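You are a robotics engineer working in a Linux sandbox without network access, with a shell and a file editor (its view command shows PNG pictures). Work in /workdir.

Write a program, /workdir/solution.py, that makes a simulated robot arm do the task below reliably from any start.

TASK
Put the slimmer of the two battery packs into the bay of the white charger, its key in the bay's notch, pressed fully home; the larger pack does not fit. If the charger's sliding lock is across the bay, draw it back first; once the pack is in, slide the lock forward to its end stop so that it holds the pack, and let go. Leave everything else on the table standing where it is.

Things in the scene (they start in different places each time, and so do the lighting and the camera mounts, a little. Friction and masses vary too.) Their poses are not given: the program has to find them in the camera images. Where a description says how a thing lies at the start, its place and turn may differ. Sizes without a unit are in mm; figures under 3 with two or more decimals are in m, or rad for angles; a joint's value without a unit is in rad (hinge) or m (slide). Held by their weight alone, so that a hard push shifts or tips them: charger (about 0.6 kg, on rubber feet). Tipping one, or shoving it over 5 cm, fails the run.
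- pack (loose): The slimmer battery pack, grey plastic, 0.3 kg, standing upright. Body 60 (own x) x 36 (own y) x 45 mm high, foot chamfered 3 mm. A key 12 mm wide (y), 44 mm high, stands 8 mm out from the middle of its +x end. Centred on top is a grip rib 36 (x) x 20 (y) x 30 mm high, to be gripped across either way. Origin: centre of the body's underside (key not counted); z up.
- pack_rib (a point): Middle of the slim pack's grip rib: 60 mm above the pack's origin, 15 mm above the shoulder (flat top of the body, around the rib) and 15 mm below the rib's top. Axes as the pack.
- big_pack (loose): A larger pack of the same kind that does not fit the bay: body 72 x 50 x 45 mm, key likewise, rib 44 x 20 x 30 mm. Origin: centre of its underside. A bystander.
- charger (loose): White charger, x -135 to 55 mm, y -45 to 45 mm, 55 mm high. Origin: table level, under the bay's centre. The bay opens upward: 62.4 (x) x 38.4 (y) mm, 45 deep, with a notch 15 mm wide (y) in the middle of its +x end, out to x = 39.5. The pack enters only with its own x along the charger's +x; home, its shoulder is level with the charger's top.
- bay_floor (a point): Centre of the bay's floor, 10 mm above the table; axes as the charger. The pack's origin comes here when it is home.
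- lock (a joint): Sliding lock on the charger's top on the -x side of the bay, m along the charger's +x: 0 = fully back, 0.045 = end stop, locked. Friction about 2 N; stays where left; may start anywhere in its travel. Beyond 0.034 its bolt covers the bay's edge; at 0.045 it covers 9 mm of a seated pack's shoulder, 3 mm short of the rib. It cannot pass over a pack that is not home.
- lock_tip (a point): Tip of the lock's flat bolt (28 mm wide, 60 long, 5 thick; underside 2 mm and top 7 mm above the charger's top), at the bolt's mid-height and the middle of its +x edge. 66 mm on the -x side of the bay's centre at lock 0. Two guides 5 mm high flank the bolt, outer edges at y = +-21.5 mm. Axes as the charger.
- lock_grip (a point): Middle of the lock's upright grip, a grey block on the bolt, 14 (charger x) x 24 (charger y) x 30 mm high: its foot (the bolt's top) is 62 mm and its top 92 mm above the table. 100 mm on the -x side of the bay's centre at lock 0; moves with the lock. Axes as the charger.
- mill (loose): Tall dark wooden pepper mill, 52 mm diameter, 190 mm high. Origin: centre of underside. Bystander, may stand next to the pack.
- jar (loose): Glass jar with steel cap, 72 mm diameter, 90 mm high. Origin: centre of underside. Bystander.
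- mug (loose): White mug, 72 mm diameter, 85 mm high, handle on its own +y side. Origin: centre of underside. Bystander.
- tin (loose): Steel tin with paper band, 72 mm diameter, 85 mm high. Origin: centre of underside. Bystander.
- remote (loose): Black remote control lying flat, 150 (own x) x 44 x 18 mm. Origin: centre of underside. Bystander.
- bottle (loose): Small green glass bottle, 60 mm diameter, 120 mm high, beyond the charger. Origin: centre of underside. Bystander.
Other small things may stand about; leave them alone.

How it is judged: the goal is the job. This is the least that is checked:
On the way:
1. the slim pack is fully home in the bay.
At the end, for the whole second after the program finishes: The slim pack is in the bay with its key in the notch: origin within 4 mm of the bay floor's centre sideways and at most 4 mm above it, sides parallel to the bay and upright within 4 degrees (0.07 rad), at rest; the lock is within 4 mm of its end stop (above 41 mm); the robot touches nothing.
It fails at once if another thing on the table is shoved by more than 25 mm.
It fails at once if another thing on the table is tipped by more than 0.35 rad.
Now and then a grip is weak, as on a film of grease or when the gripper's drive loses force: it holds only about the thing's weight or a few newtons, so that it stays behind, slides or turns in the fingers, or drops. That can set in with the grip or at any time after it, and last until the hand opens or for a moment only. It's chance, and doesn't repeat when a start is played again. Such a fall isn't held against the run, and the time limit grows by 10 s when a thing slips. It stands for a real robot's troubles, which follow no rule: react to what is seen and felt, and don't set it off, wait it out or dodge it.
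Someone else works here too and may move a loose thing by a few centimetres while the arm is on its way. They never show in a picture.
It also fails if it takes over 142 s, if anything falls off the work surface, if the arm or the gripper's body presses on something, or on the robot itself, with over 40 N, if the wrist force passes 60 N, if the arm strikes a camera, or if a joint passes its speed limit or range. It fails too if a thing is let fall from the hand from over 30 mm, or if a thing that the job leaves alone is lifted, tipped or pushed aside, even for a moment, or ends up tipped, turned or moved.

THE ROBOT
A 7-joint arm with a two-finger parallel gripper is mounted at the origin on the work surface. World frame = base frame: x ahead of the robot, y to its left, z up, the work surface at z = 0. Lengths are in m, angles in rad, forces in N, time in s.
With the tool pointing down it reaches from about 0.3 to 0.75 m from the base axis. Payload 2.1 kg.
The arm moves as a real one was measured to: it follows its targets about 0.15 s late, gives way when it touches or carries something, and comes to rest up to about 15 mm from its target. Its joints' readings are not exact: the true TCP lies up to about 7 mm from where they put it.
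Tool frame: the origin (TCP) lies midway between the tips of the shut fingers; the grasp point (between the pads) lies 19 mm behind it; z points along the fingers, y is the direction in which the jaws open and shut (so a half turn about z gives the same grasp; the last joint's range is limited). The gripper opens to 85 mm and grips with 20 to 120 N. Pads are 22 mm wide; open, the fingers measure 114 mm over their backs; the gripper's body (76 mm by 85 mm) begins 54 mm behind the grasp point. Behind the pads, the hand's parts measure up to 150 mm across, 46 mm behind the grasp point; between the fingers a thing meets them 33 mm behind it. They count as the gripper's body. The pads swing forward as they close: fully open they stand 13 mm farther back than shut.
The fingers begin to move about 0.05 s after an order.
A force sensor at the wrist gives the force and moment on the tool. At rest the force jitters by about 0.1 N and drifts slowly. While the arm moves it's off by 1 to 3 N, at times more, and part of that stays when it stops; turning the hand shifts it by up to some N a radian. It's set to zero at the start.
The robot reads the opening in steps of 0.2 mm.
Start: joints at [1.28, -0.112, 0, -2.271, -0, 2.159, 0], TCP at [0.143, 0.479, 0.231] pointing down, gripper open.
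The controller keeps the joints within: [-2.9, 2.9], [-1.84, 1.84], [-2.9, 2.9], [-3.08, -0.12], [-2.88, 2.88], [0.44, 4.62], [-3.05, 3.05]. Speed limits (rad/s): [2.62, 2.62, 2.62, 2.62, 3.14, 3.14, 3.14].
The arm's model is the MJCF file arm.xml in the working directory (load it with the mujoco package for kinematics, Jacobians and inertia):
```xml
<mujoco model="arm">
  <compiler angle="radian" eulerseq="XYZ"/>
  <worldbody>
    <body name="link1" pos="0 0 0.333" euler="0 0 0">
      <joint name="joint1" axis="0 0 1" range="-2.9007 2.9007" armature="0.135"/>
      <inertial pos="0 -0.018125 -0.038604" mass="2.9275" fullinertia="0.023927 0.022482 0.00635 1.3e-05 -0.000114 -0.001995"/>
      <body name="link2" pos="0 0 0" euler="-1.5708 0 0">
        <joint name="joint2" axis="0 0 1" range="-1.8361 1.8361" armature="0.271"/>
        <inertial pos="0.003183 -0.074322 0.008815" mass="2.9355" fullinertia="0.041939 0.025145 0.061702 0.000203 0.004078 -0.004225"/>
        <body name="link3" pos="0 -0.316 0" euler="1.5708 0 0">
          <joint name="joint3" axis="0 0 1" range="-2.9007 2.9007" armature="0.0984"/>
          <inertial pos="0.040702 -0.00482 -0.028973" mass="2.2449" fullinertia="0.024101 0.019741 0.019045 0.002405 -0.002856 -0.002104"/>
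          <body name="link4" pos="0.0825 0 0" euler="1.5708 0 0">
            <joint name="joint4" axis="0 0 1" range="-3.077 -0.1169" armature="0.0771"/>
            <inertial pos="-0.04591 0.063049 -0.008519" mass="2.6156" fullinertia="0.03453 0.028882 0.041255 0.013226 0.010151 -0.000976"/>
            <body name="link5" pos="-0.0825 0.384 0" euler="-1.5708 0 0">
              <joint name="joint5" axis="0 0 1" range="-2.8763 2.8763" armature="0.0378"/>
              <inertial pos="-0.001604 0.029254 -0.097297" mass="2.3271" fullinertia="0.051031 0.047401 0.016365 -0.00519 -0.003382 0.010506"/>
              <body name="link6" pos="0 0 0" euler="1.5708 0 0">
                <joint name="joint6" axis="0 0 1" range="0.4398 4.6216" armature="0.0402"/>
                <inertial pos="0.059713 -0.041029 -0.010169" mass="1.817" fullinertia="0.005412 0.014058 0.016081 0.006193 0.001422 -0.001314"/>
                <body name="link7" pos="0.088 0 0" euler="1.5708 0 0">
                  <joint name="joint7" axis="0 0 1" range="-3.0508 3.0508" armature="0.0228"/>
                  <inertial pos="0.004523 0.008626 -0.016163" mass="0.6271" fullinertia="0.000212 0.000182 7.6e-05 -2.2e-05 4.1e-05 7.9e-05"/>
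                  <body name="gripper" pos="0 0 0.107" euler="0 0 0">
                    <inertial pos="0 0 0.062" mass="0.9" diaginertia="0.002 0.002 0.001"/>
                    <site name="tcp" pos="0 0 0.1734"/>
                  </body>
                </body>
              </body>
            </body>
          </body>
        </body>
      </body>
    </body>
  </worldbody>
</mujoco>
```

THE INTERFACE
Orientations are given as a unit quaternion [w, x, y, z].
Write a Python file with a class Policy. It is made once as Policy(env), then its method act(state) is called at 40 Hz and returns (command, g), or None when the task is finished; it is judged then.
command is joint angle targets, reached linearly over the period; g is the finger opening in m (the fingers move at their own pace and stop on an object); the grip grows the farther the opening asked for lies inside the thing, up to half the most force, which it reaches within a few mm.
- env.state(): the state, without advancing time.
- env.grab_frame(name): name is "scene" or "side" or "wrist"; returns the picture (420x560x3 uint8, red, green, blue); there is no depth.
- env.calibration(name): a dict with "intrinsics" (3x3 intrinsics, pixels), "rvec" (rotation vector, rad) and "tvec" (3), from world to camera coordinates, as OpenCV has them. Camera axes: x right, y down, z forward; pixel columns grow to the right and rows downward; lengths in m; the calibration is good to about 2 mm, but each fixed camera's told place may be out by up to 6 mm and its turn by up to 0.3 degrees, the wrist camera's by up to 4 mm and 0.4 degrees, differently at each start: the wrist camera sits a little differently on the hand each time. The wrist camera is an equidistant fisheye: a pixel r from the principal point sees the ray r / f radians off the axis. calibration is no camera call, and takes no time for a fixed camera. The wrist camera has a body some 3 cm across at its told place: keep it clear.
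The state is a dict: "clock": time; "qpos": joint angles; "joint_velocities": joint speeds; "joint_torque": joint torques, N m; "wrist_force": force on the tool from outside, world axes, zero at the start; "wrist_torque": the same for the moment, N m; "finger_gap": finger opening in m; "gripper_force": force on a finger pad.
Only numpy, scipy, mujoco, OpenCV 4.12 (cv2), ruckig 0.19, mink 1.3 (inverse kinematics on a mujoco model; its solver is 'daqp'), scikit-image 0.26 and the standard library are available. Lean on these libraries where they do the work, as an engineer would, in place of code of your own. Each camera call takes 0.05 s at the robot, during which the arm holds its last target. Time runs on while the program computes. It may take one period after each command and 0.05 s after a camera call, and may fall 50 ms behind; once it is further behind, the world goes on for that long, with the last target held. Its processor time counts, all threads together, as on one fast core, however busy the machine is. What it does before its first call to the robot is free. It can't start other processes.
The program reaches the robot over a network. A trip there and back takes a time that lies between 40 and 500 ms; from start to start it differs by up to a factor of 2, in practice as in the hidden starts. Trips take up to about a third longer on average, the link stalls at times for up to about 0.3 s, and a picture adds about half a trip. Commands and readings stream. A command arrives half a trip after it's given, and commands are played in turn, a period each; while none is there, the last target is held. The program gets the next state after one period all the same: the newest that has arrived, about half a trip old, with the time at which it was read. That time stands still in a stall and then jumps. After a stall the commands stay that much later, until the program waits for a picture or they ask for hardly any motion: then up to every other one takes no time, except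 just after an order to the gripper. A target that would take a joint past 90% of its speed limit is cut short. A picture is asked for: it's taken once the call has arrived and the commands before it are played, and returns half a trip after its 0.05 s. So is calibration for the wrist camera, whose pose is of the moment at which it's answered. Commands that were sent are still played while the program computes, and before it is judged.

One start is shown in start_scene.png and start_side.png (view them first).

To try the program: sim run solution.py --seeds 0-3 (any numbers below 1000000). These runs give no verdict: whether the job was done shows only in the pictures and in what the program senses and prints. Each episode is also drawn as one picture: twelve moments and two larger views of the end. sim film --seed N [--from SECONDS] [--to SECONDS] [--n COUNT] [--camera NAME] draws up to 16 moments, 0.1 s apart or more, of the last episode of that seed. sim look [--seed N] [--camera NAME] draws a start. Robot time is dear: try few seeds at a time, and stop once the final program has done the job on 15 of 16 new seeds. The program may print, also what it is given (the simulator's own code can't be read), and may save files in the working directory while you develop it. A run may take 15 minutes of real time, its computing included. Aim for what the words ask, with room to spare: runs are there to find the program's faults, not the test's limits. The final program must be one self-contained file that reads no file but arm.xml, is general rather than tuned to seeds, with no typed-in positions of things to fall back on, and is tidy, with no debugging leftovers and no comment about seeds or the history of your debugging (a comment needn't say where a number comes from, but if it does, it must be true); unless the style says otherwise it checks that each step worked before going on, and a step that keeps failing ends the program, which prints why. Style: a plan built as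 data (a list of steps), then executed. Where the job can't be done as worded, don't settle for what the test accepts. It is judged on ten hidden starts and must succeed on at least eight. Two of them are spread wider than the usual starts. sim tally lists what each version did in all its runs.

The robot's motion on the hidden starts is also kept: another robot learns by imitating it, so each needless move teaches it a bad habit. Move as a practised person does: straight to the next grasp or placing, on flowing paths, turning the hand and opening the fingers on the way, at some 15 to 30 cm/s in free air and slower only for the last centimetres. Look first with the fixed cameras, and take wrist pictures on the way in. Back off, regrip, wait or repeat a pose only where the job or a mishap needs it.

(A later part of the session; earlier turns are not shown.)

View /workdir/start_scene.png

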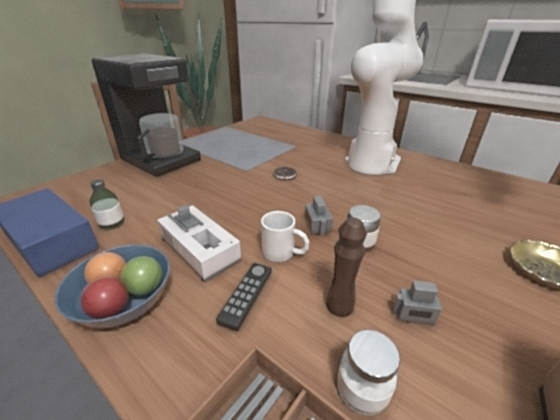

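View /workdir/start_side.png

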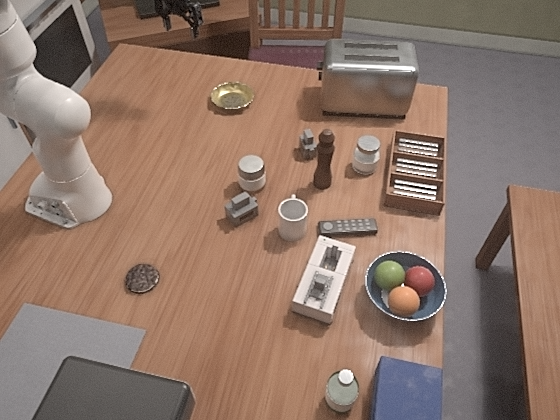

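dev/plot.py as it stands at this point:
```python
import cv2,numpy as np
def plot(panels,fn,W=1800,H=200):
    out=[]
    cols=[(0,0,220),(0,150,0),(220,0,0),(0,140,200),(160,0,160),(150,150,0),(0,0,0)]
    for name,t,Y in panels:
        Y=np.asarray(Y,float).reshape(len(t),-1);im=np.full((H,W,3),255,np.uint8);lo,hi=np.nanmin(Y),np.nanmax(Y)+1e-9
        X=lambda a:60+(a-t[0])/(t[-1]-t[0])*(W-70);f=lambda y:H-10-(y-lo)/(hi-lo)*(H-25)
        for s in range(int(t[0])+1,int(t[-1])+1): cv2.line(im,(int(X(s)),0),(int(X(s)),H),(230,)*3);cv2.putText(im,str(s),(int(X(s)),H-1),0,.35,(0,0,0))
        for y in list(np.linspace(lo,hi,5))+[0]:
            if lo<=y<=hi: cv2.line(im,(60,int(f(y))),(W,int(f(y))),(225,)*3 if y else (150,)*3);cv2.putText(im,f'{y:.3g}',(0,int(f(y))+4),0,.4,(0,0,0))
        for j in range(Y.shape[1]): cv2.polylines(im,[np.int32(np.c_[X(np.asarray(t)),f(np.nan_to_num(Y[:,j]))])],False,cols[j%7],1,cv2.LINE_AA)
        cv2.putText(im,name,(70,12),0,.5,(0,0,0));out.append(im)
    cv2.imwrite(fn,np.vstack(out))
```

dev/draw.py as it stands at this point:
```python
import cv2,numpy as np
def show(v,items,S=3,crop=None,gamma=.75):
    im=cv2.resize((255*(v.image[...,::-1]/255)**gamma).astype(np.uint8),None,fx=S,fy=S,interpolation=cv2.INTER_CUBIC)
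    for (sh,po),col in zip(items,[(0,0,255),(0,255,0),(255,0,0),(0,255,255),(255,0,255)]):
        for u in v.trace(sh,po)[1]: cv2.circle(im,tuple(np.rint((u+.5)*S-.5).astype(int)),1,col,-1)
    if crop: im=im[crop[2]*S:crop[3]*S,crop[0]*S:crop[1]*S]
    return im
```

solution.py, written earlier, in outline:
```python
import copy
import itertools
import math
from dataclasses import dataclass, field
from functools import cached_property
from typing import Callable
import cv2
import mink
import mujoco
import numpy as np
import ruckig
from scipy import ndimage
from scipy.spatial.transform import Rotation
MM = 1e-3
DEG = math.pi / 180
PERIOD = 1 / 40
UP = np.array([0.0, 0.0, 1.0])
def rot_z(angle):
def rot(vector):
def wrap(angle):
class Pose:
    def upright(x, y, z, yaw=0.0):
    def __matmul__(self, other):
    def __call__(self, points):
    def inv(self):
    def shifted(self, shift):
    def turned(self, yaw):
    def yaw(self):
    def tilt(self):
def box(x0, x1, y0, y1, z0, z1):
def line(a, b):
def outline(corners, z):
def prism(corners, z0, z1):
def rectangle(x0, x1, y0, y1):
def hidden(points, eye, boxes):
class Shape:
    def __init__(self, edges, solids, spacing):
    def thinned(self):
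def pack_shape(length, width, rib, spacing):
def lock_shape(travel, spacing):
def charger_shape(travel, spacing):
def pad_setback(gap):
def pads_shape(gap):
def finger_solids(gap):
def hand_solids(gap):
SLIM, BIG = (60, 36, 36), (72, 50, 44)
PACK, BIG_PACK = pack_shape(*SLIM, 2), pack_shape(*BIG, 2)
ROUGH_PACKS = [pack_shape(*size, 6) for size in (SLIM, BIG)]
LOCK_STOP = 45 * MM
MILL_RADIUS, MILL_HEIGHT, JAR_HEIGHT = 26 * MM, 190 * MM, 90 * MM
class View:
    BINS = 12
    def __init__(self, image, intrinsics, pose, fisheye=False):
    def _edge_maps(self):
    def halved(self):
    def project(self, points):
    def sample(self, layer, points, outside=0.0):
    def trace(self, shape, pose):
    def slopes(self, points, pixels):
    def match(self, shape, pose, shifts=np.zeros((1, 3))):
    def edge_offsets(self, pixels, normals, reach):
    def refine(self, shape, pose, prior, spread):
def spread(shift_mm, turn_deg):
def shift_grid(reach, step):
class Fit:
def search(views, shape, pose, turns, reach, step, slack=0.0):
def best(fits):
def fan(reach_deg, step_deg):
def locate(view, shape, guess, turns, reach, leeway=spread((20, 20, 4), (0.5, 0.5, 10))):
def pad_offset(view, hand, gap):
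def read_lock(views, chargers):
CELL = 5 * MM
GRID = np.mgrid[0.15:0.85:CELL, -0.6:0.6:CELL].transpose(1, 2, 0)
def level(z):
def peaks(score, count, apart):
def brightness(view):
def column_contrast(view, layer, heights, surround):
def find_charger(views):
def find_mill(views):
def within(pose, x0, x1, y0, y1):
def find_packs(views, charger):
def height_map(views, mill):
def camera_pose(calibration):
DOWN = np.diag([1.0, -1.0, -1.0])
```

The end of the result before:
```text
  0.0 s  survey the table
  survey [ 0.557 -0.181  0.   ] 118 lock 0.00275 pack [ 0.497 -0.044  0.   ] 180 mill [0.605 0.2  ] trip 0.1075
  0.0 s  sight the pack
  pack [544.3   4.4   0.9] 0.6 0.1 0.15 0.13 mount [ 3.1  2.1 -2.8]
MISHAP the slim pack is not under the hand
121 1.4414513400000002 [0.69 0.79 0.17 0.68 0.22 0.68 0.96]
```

```bash
cd /workdir; sim run dev/logged.py --seeds 1-3
```

```text
seed 1: ran (13.18 s, 0.52 s of it while the program computed)
  peaks (forces smoothed over 0.04 s; joint_speed as a share of its limit): {'wrist_N': 7.98, 'joint_speed': 0.46}
  printed:
      0.0 s  survey the table
      survey [ 0.557 -0.181  0.   ] 118 lock 0.00275 pack [ 0.497 -0.044  0.   ] 180 mill [0.605 0.2  ] trip 0.47159
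      1.4 s  sight the pack
      pack [496.2 -49.4  -4.5] -178.1 0.47 0.41 0.25 mount [ 2.7  1.9 -3.5]
      5.3 s  grip the pack
      grip [-3.1 -0.6  0.1] 0.019032 59.379029273986816 [-0.3 -0.1 -0.9]
      7.2 s  carry the pack
      8.8 s  line up with the bay
      held [-1.2  0.1  0.3] [-0.2  0.1  0.1] [0.26]
      charger [ 554.5 -187.     1.8] 116.0 0.69 (0.003, 0.39487305413715484)
      9.6 s  insert the pack
    MISHAP the pack caught on its way into the bay
    LOG 213932.85 [0.68, 1.08, 0.76, 0.9, 0.8, 0.9, 0.5, 0.18, -0.17, 0.0, -0.23, 0.0, -0.04, -0.02, 2.7, -0.17, -0.0, 3.0]
seed 2: ran (17.81 s, 0.72 s of it while the program computed)
  peaks (forces smoothed over 0.04 s; joint_speed as a share of its limit): {'wrist_N': 8.16, 'joint_speed': 0.28}; upsets: ['pack was moved 19 mm at 11.7 s']
  printed:
      0.0 s  survey the table
      survey [ 0.519 -0.083  0.   ] 68 lock 0.0385 pack [0.425 0.276 0.   ] 169 mill [0.475 0.35 ] trip 0.5962500000000001
      1.7 s  sight the lock
      charger [515.7 -98.6  -1.3] 66.8 0.79 (0.04, 0.4053441476017351)
      6.3 s  draw the lock back
      charger [515.  -96.2  -1.4] 66.6 0.63 (0.00925, 0.45015103048318394)
      9.3 s  sight the pack
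      pack [441.  262.5  -4.8] 164.5 0.46 0.42 0.29 mount [ 3.7 -1.4 -3.2]
     12.8 s  grip the pack
      grip [-2.7 -0.8  0.2] 0.0351 63.6565375328064 [-3.6  0.   7.7]
     14.8 s  carry the pack
    MISHAP the pack slipped out of the fingers
    LOG 213952.05 [0.65, 1.08, 0.76, 0.88, 0.84, 0.92, 0.5, 0.07, -0.16, 0.0, -0.23, 0.06, 0.01, 0.01, 2.8, -0.2, 0.01, 2.34]
seed 3: ran (13.97 s, 0.54 s of it while the program computed)
  peaks (forces smoothed over 0.04 s; joint_speed as a share of its limit): {'wrist_N': 20.36, 'joint_speed': 0.69}; upsets: ['pack was moved 25 mm at 3.9 s']
  printed:
      0.0 s  survey the table
      survey [ 0.577 -0.261  0.   ] 96 lock 0.0275 pack [0.542 0.044 0.   ] -52 mill [0.44  0.005] trip 0.4907949999999999
      1.4 s  sight the pack
      pack [529.5  60.3  -1.8] -53.0 0.48 0.45 0.34 mount [ 1.1 -0.6 -3.8]
      5.3 s  grip the pack
      grip [-3.7 -1.  -0. ] 0.034944 61.83941960334778 [-0.9  0.5  0.5]
      7.2 s  carry the pack
      9.8 s  line up with the bay
      held [ 0.  -0.2  0.2] [-0.2  0.3 -0. ] [0.23]
      charger [ 573.2 -270.3    4.2] 95.0 0.71 (0.03075, 0.2809631903549643)
     10.5 s  insert the pack
    MISHAP the pack caught on its way into the bay
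    LOG 213935.03 [0.67, 1.13, 0.76, 0.93, 0.8, 0.9, 0.46, 0.18, -0.17, 0.0, -0.17, 0.0, -0.04, -0.01, 2.66, -0.17, 0.04, 3.15]
seed 1 drawn, picture: /workdir/pics/film_36_1.png
seed 2 drawn, picture: /workdir/pics/film_36_2.png
seed 3 drawn, picture: /workdir/pics/film_36_3.png
3 run
```

```bash
cd /workdir; cat > dev/pl.py <<'E'
import sys,pickle,glob;sys.path[:0]=['dev','.']
from solution import *
from plot import plot
def load(n): return pickle.load(open(glob.glob(f'dev/log/{n}*')[0],'rb'))
def wv(w):
    v=View(w['image'],w['K'],Pose(*w['cam']),True);v.covers=[(Pose(*w['hand']),finger_solids(w['gap']))];return v
if __name__=='__main__':
  A=Arm();P=[]
  for n in sys.argv[1:]:
    T=load(n)['ticks'];t=np.array([x[0]['clock'] for x in T]);ref=np.array([x[3] for x in T]);act=np.array([place_of(A.hand(x[0]['qpos'])) for x in T])
    # distance from the path: nearest reference point in the last 1.2 s
    W=np.r_[1,1,1,.1,.1,.1];E=[]
    for i in range(len(T)):
        r=ref[max(0,i-45):i+1];r=np.array([np.interp(np.arange(0,len(r)-.99,.1),np.arange(len(r)),r[:,j]) for j in range(6)]).T
        e=act[i]-r;E.append(e[np.linalg.norm(e*W,axis=1).argmin()])
    E=np.array(E)
    P+=[(n+' err mm',t,np.clip(E[:,:3]*1e3,-8,8)),('err deg',t,np.clip(E[:,3:]/DEG,-3,3)),('F',t,[x[0]['wrist_force'] for x in T]),('z, zref, gap, gripF/1000, speed',t,np.c_[act[:,2],ref[:,2],[[x[0]['finger_gap'],x[0]['gripper_force']/1e3] for x in T],np.r_[0,np.linalg.norm(np.diff(ref[:,:3],axis=0),axis=1)*40]])]
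  plot(P,'dev/a.png',H=170)
E
python dev/pl.py 213932 213952 213935; python - <<'E'
import sys;sys.path[:0]=['dev','.']
from pl import *
from draw import show
T=[]
for n in ('213932','213935'):
    w=load(n)['wrist'][-1];v=wv(w);h=Pose(*w['hand']);e=h@Pose(*w['held']);p=v.refine(PACK,e,e,spread((2,2,1.5),.7))
    T+=[np.vstack([show(v,[],4,(150,390,130,370)),show(v,[(PACK,p)],4,(150,390,130,370))])]
cv2.imwrite('dev/b.png',np.hstack(T))
E
```

View /workdir/dev/a.png

View /workdir/dev/b.png

View /workdir/pics/film_36_2.png

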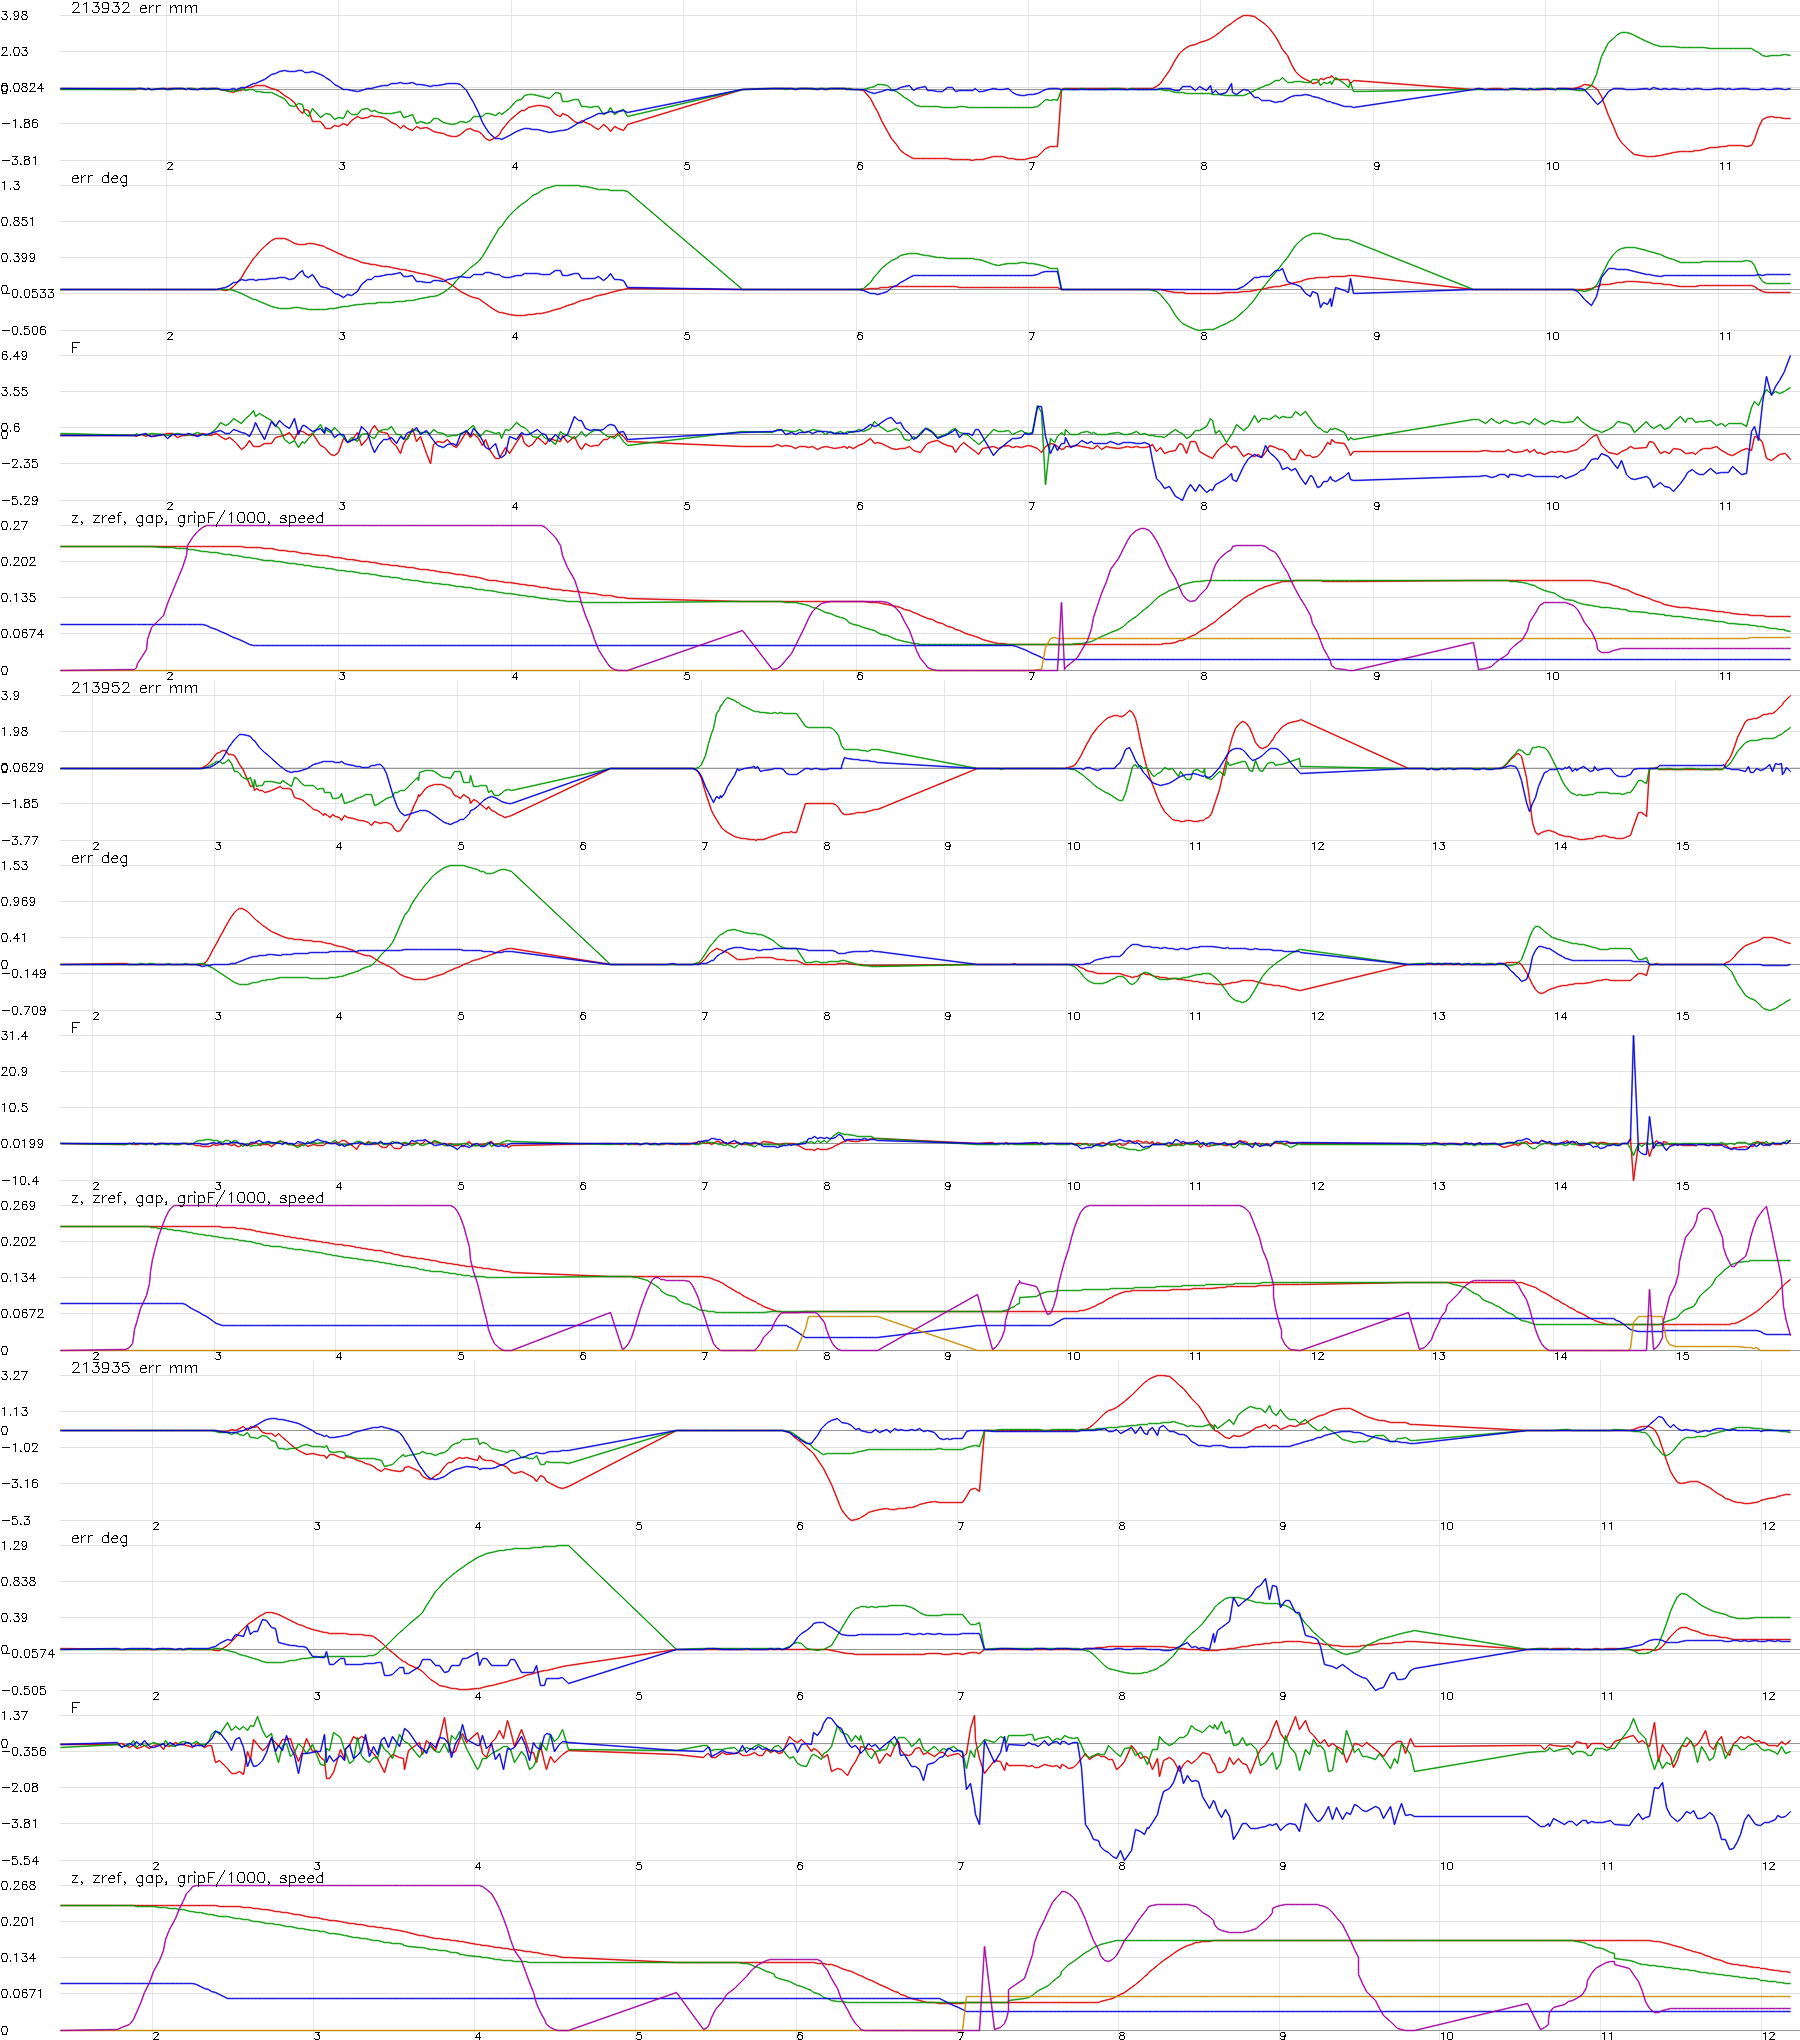

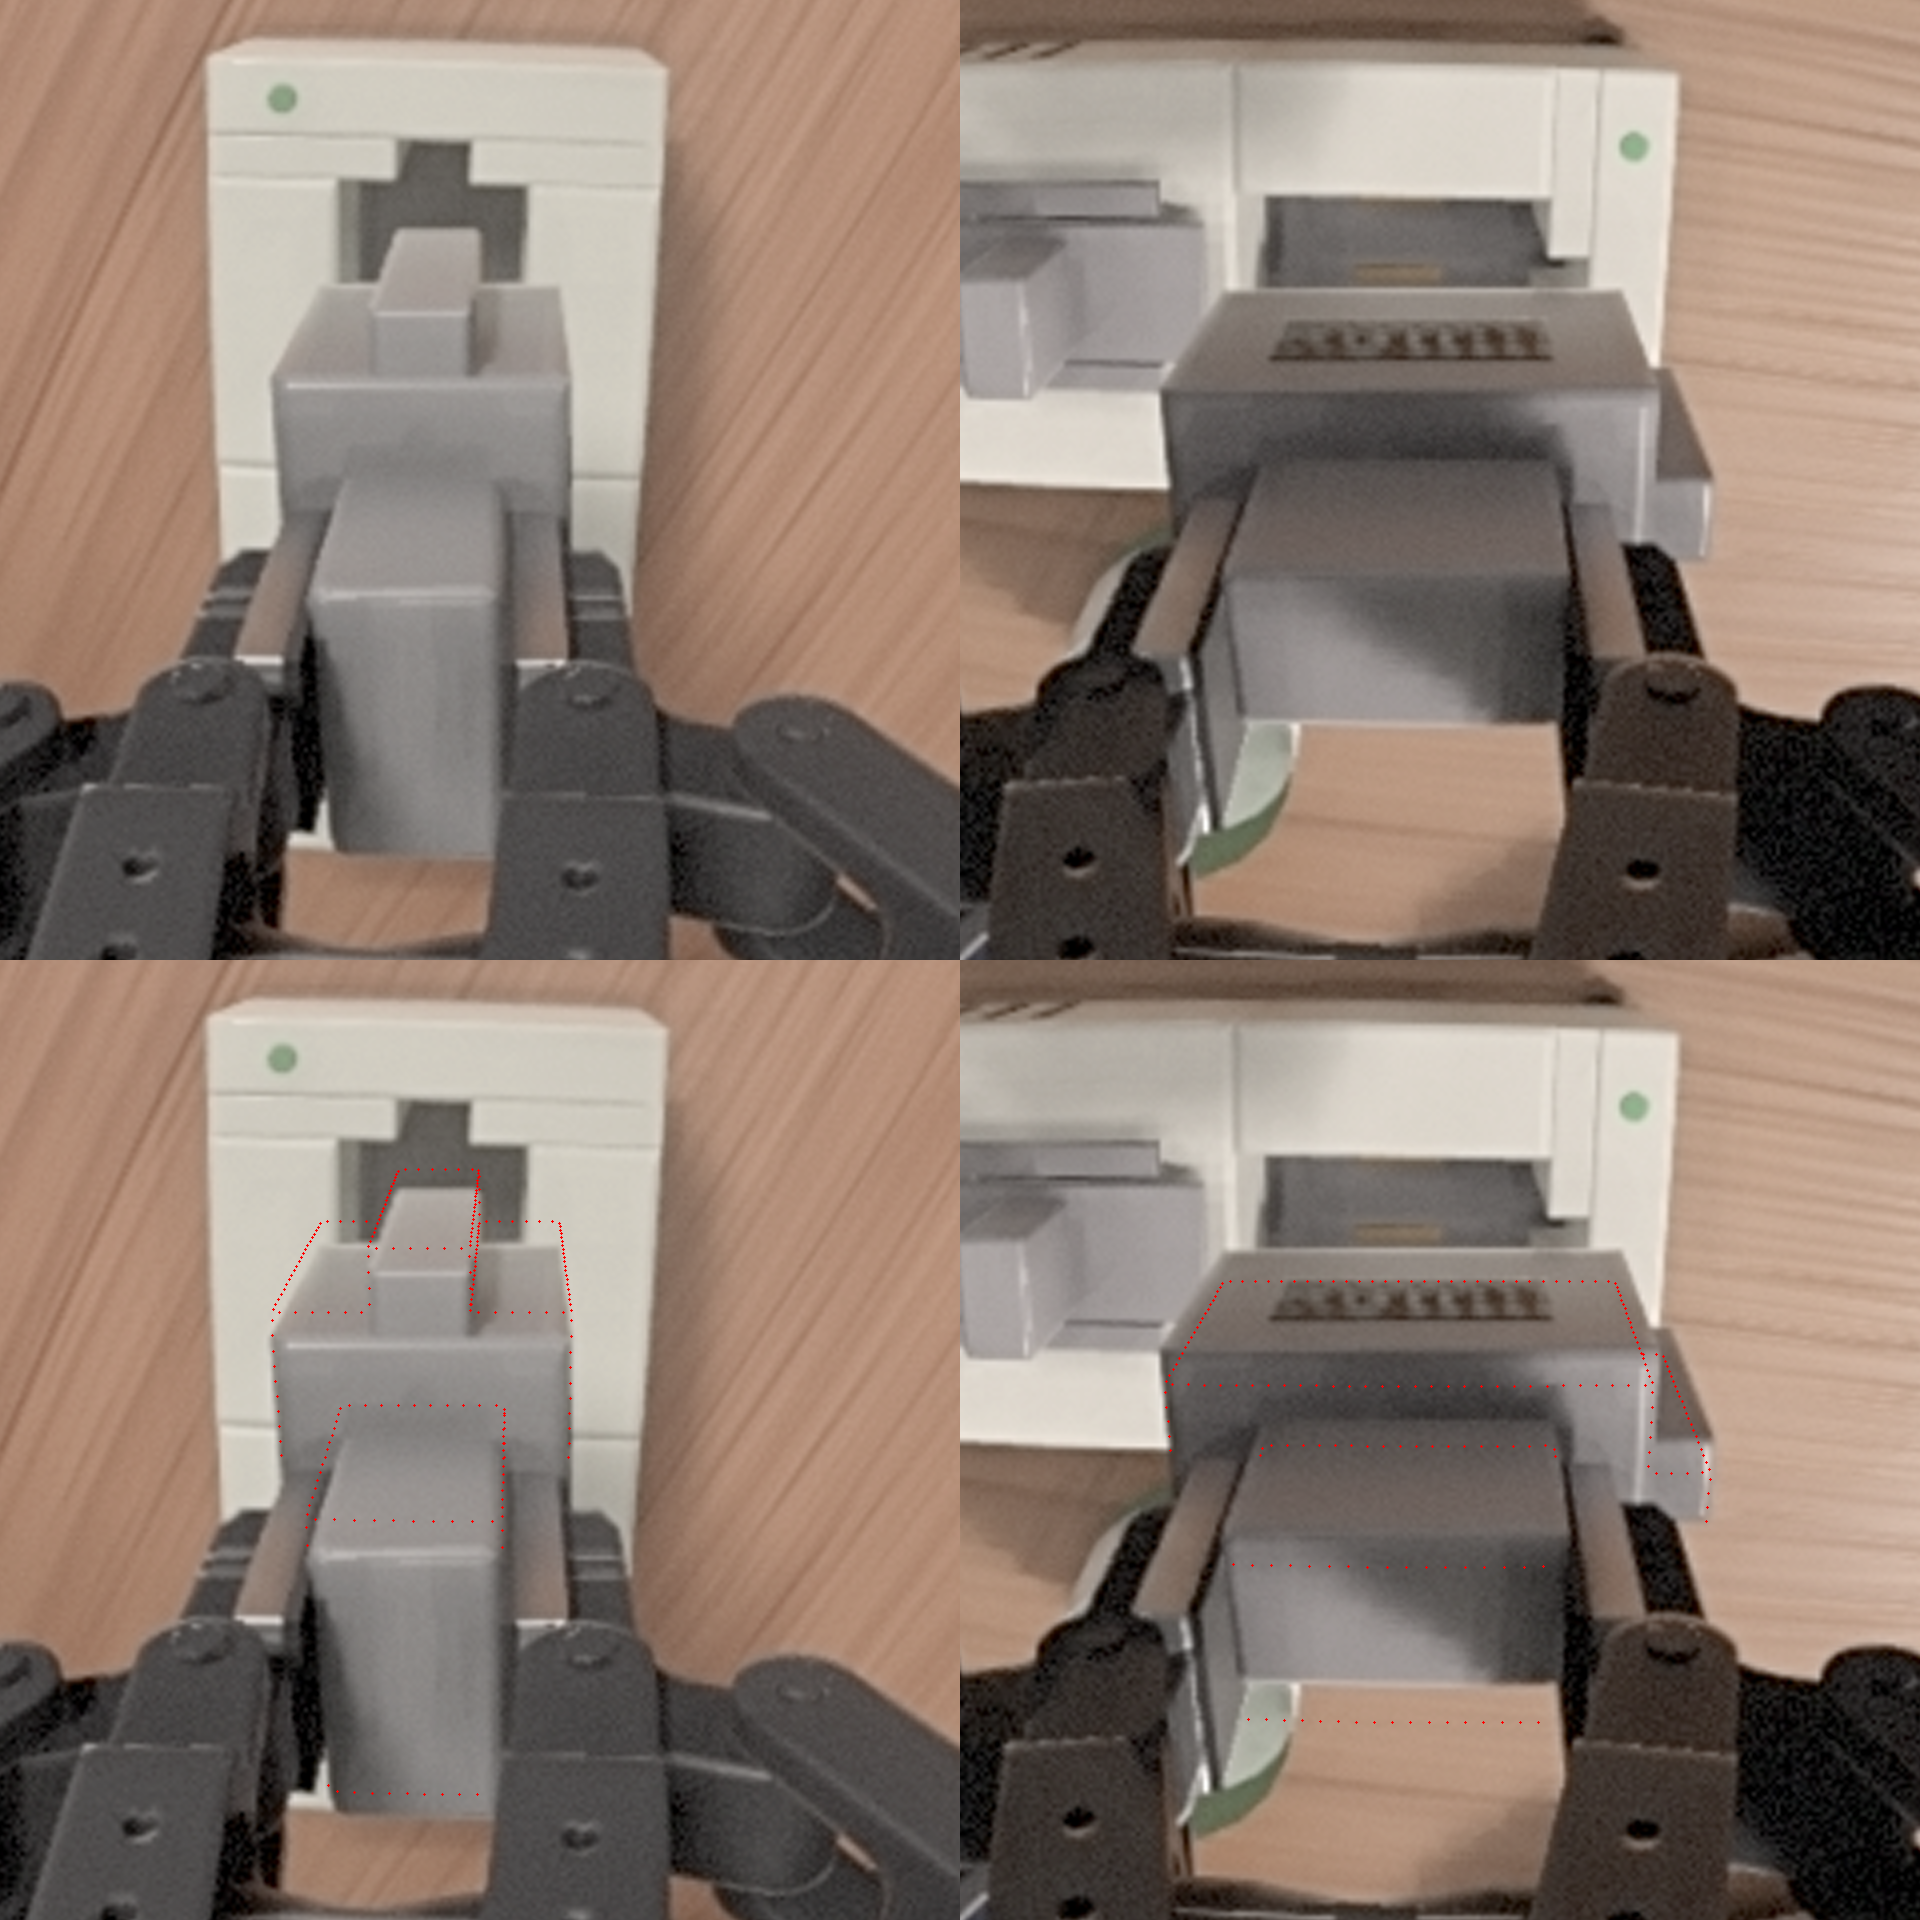

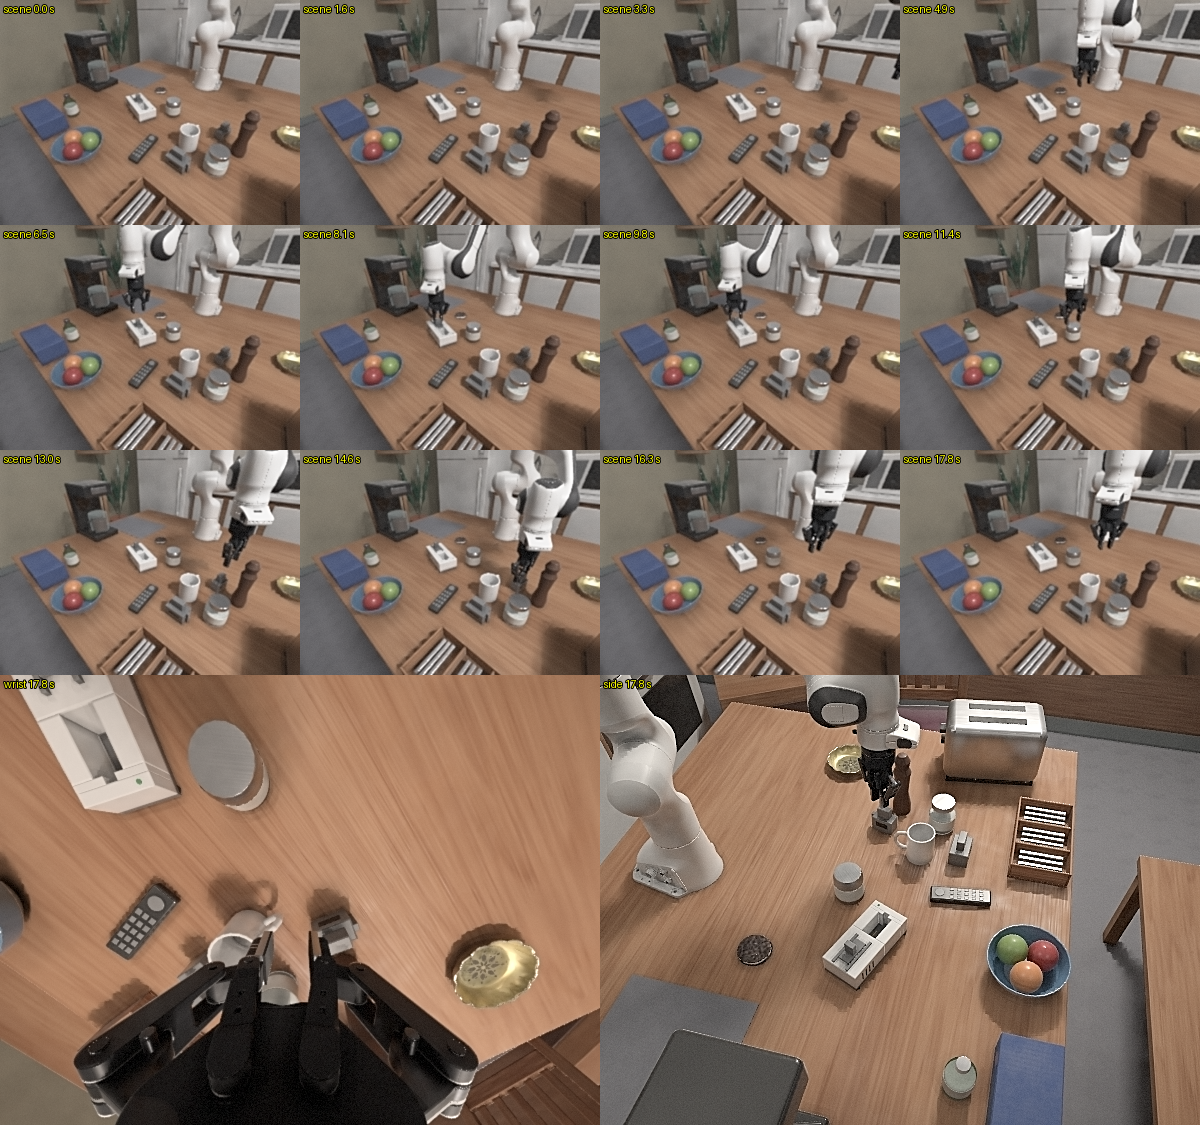

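```bash
cd /workdir; cat > dev/pj.py <<'E'
from pl import *
A=Arm();T=load(sys.argv[1])['ticks'];D=int(sys.argv[2])
t=np.array([x[0]['clock'] for x in T]);q=np.array([x[0]['qpos'] for x in T]);v=np.array([x[0]['joint_velocities'] for x in T]);tau=np.array([x[0]['joint_torque'] for x in T]);c=np.array([x[1] for x in T]);qr=np.array([x[4] for x in T])
print('ik',max(np.abs(place_of(A.hand(x[4]))-x[3]).max() for x in T))
sh=lambda a:np.vstack([a[:1]]*D+[a[:-D]]);c=sh(c);qr=sh(qr)
U=[];G=[]
for i in range(len(t)):
    J=A._set(q[i],v[i]);U.append((A.JOINT_SPRING+J.T@A.TOOL_SPRING@J)@(c[i]-q[i])-(A.JOINT_DAMPER+J.T@A.TOOL_DAMPER@J)@v[i]);G.append(tau[i]-A.data.qfrc_bias)
U=np.array(U);G=np.array(G);n=np.arange(len(t))/40
plot([(f'j{j+1} err(10 mrad) model-u meas-u v',n,np.clip(np.c_[(q-qr)[:,j]*100,U[:,j],G[:,j],v[:,j]*10],-4,4)) for j in range(7)],'dev/a.png',H=230)
E
cd dev/..; PYTHONPATH=dev python dev/pj.py 213932 19
```

View /workdir/dev/a.png

```text
Traceback (most recent call last):
  File "/workdir/dev/pj.py", line 1, in <module>
    from pl import *
  File "/workdir/dev/pl.py", line 2, in <module>
    from solution import *
  File "/workdir/solution.py", line 14, in <module>
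    import cv2
ModuleNotFoundError: No module named 'cv2'
```

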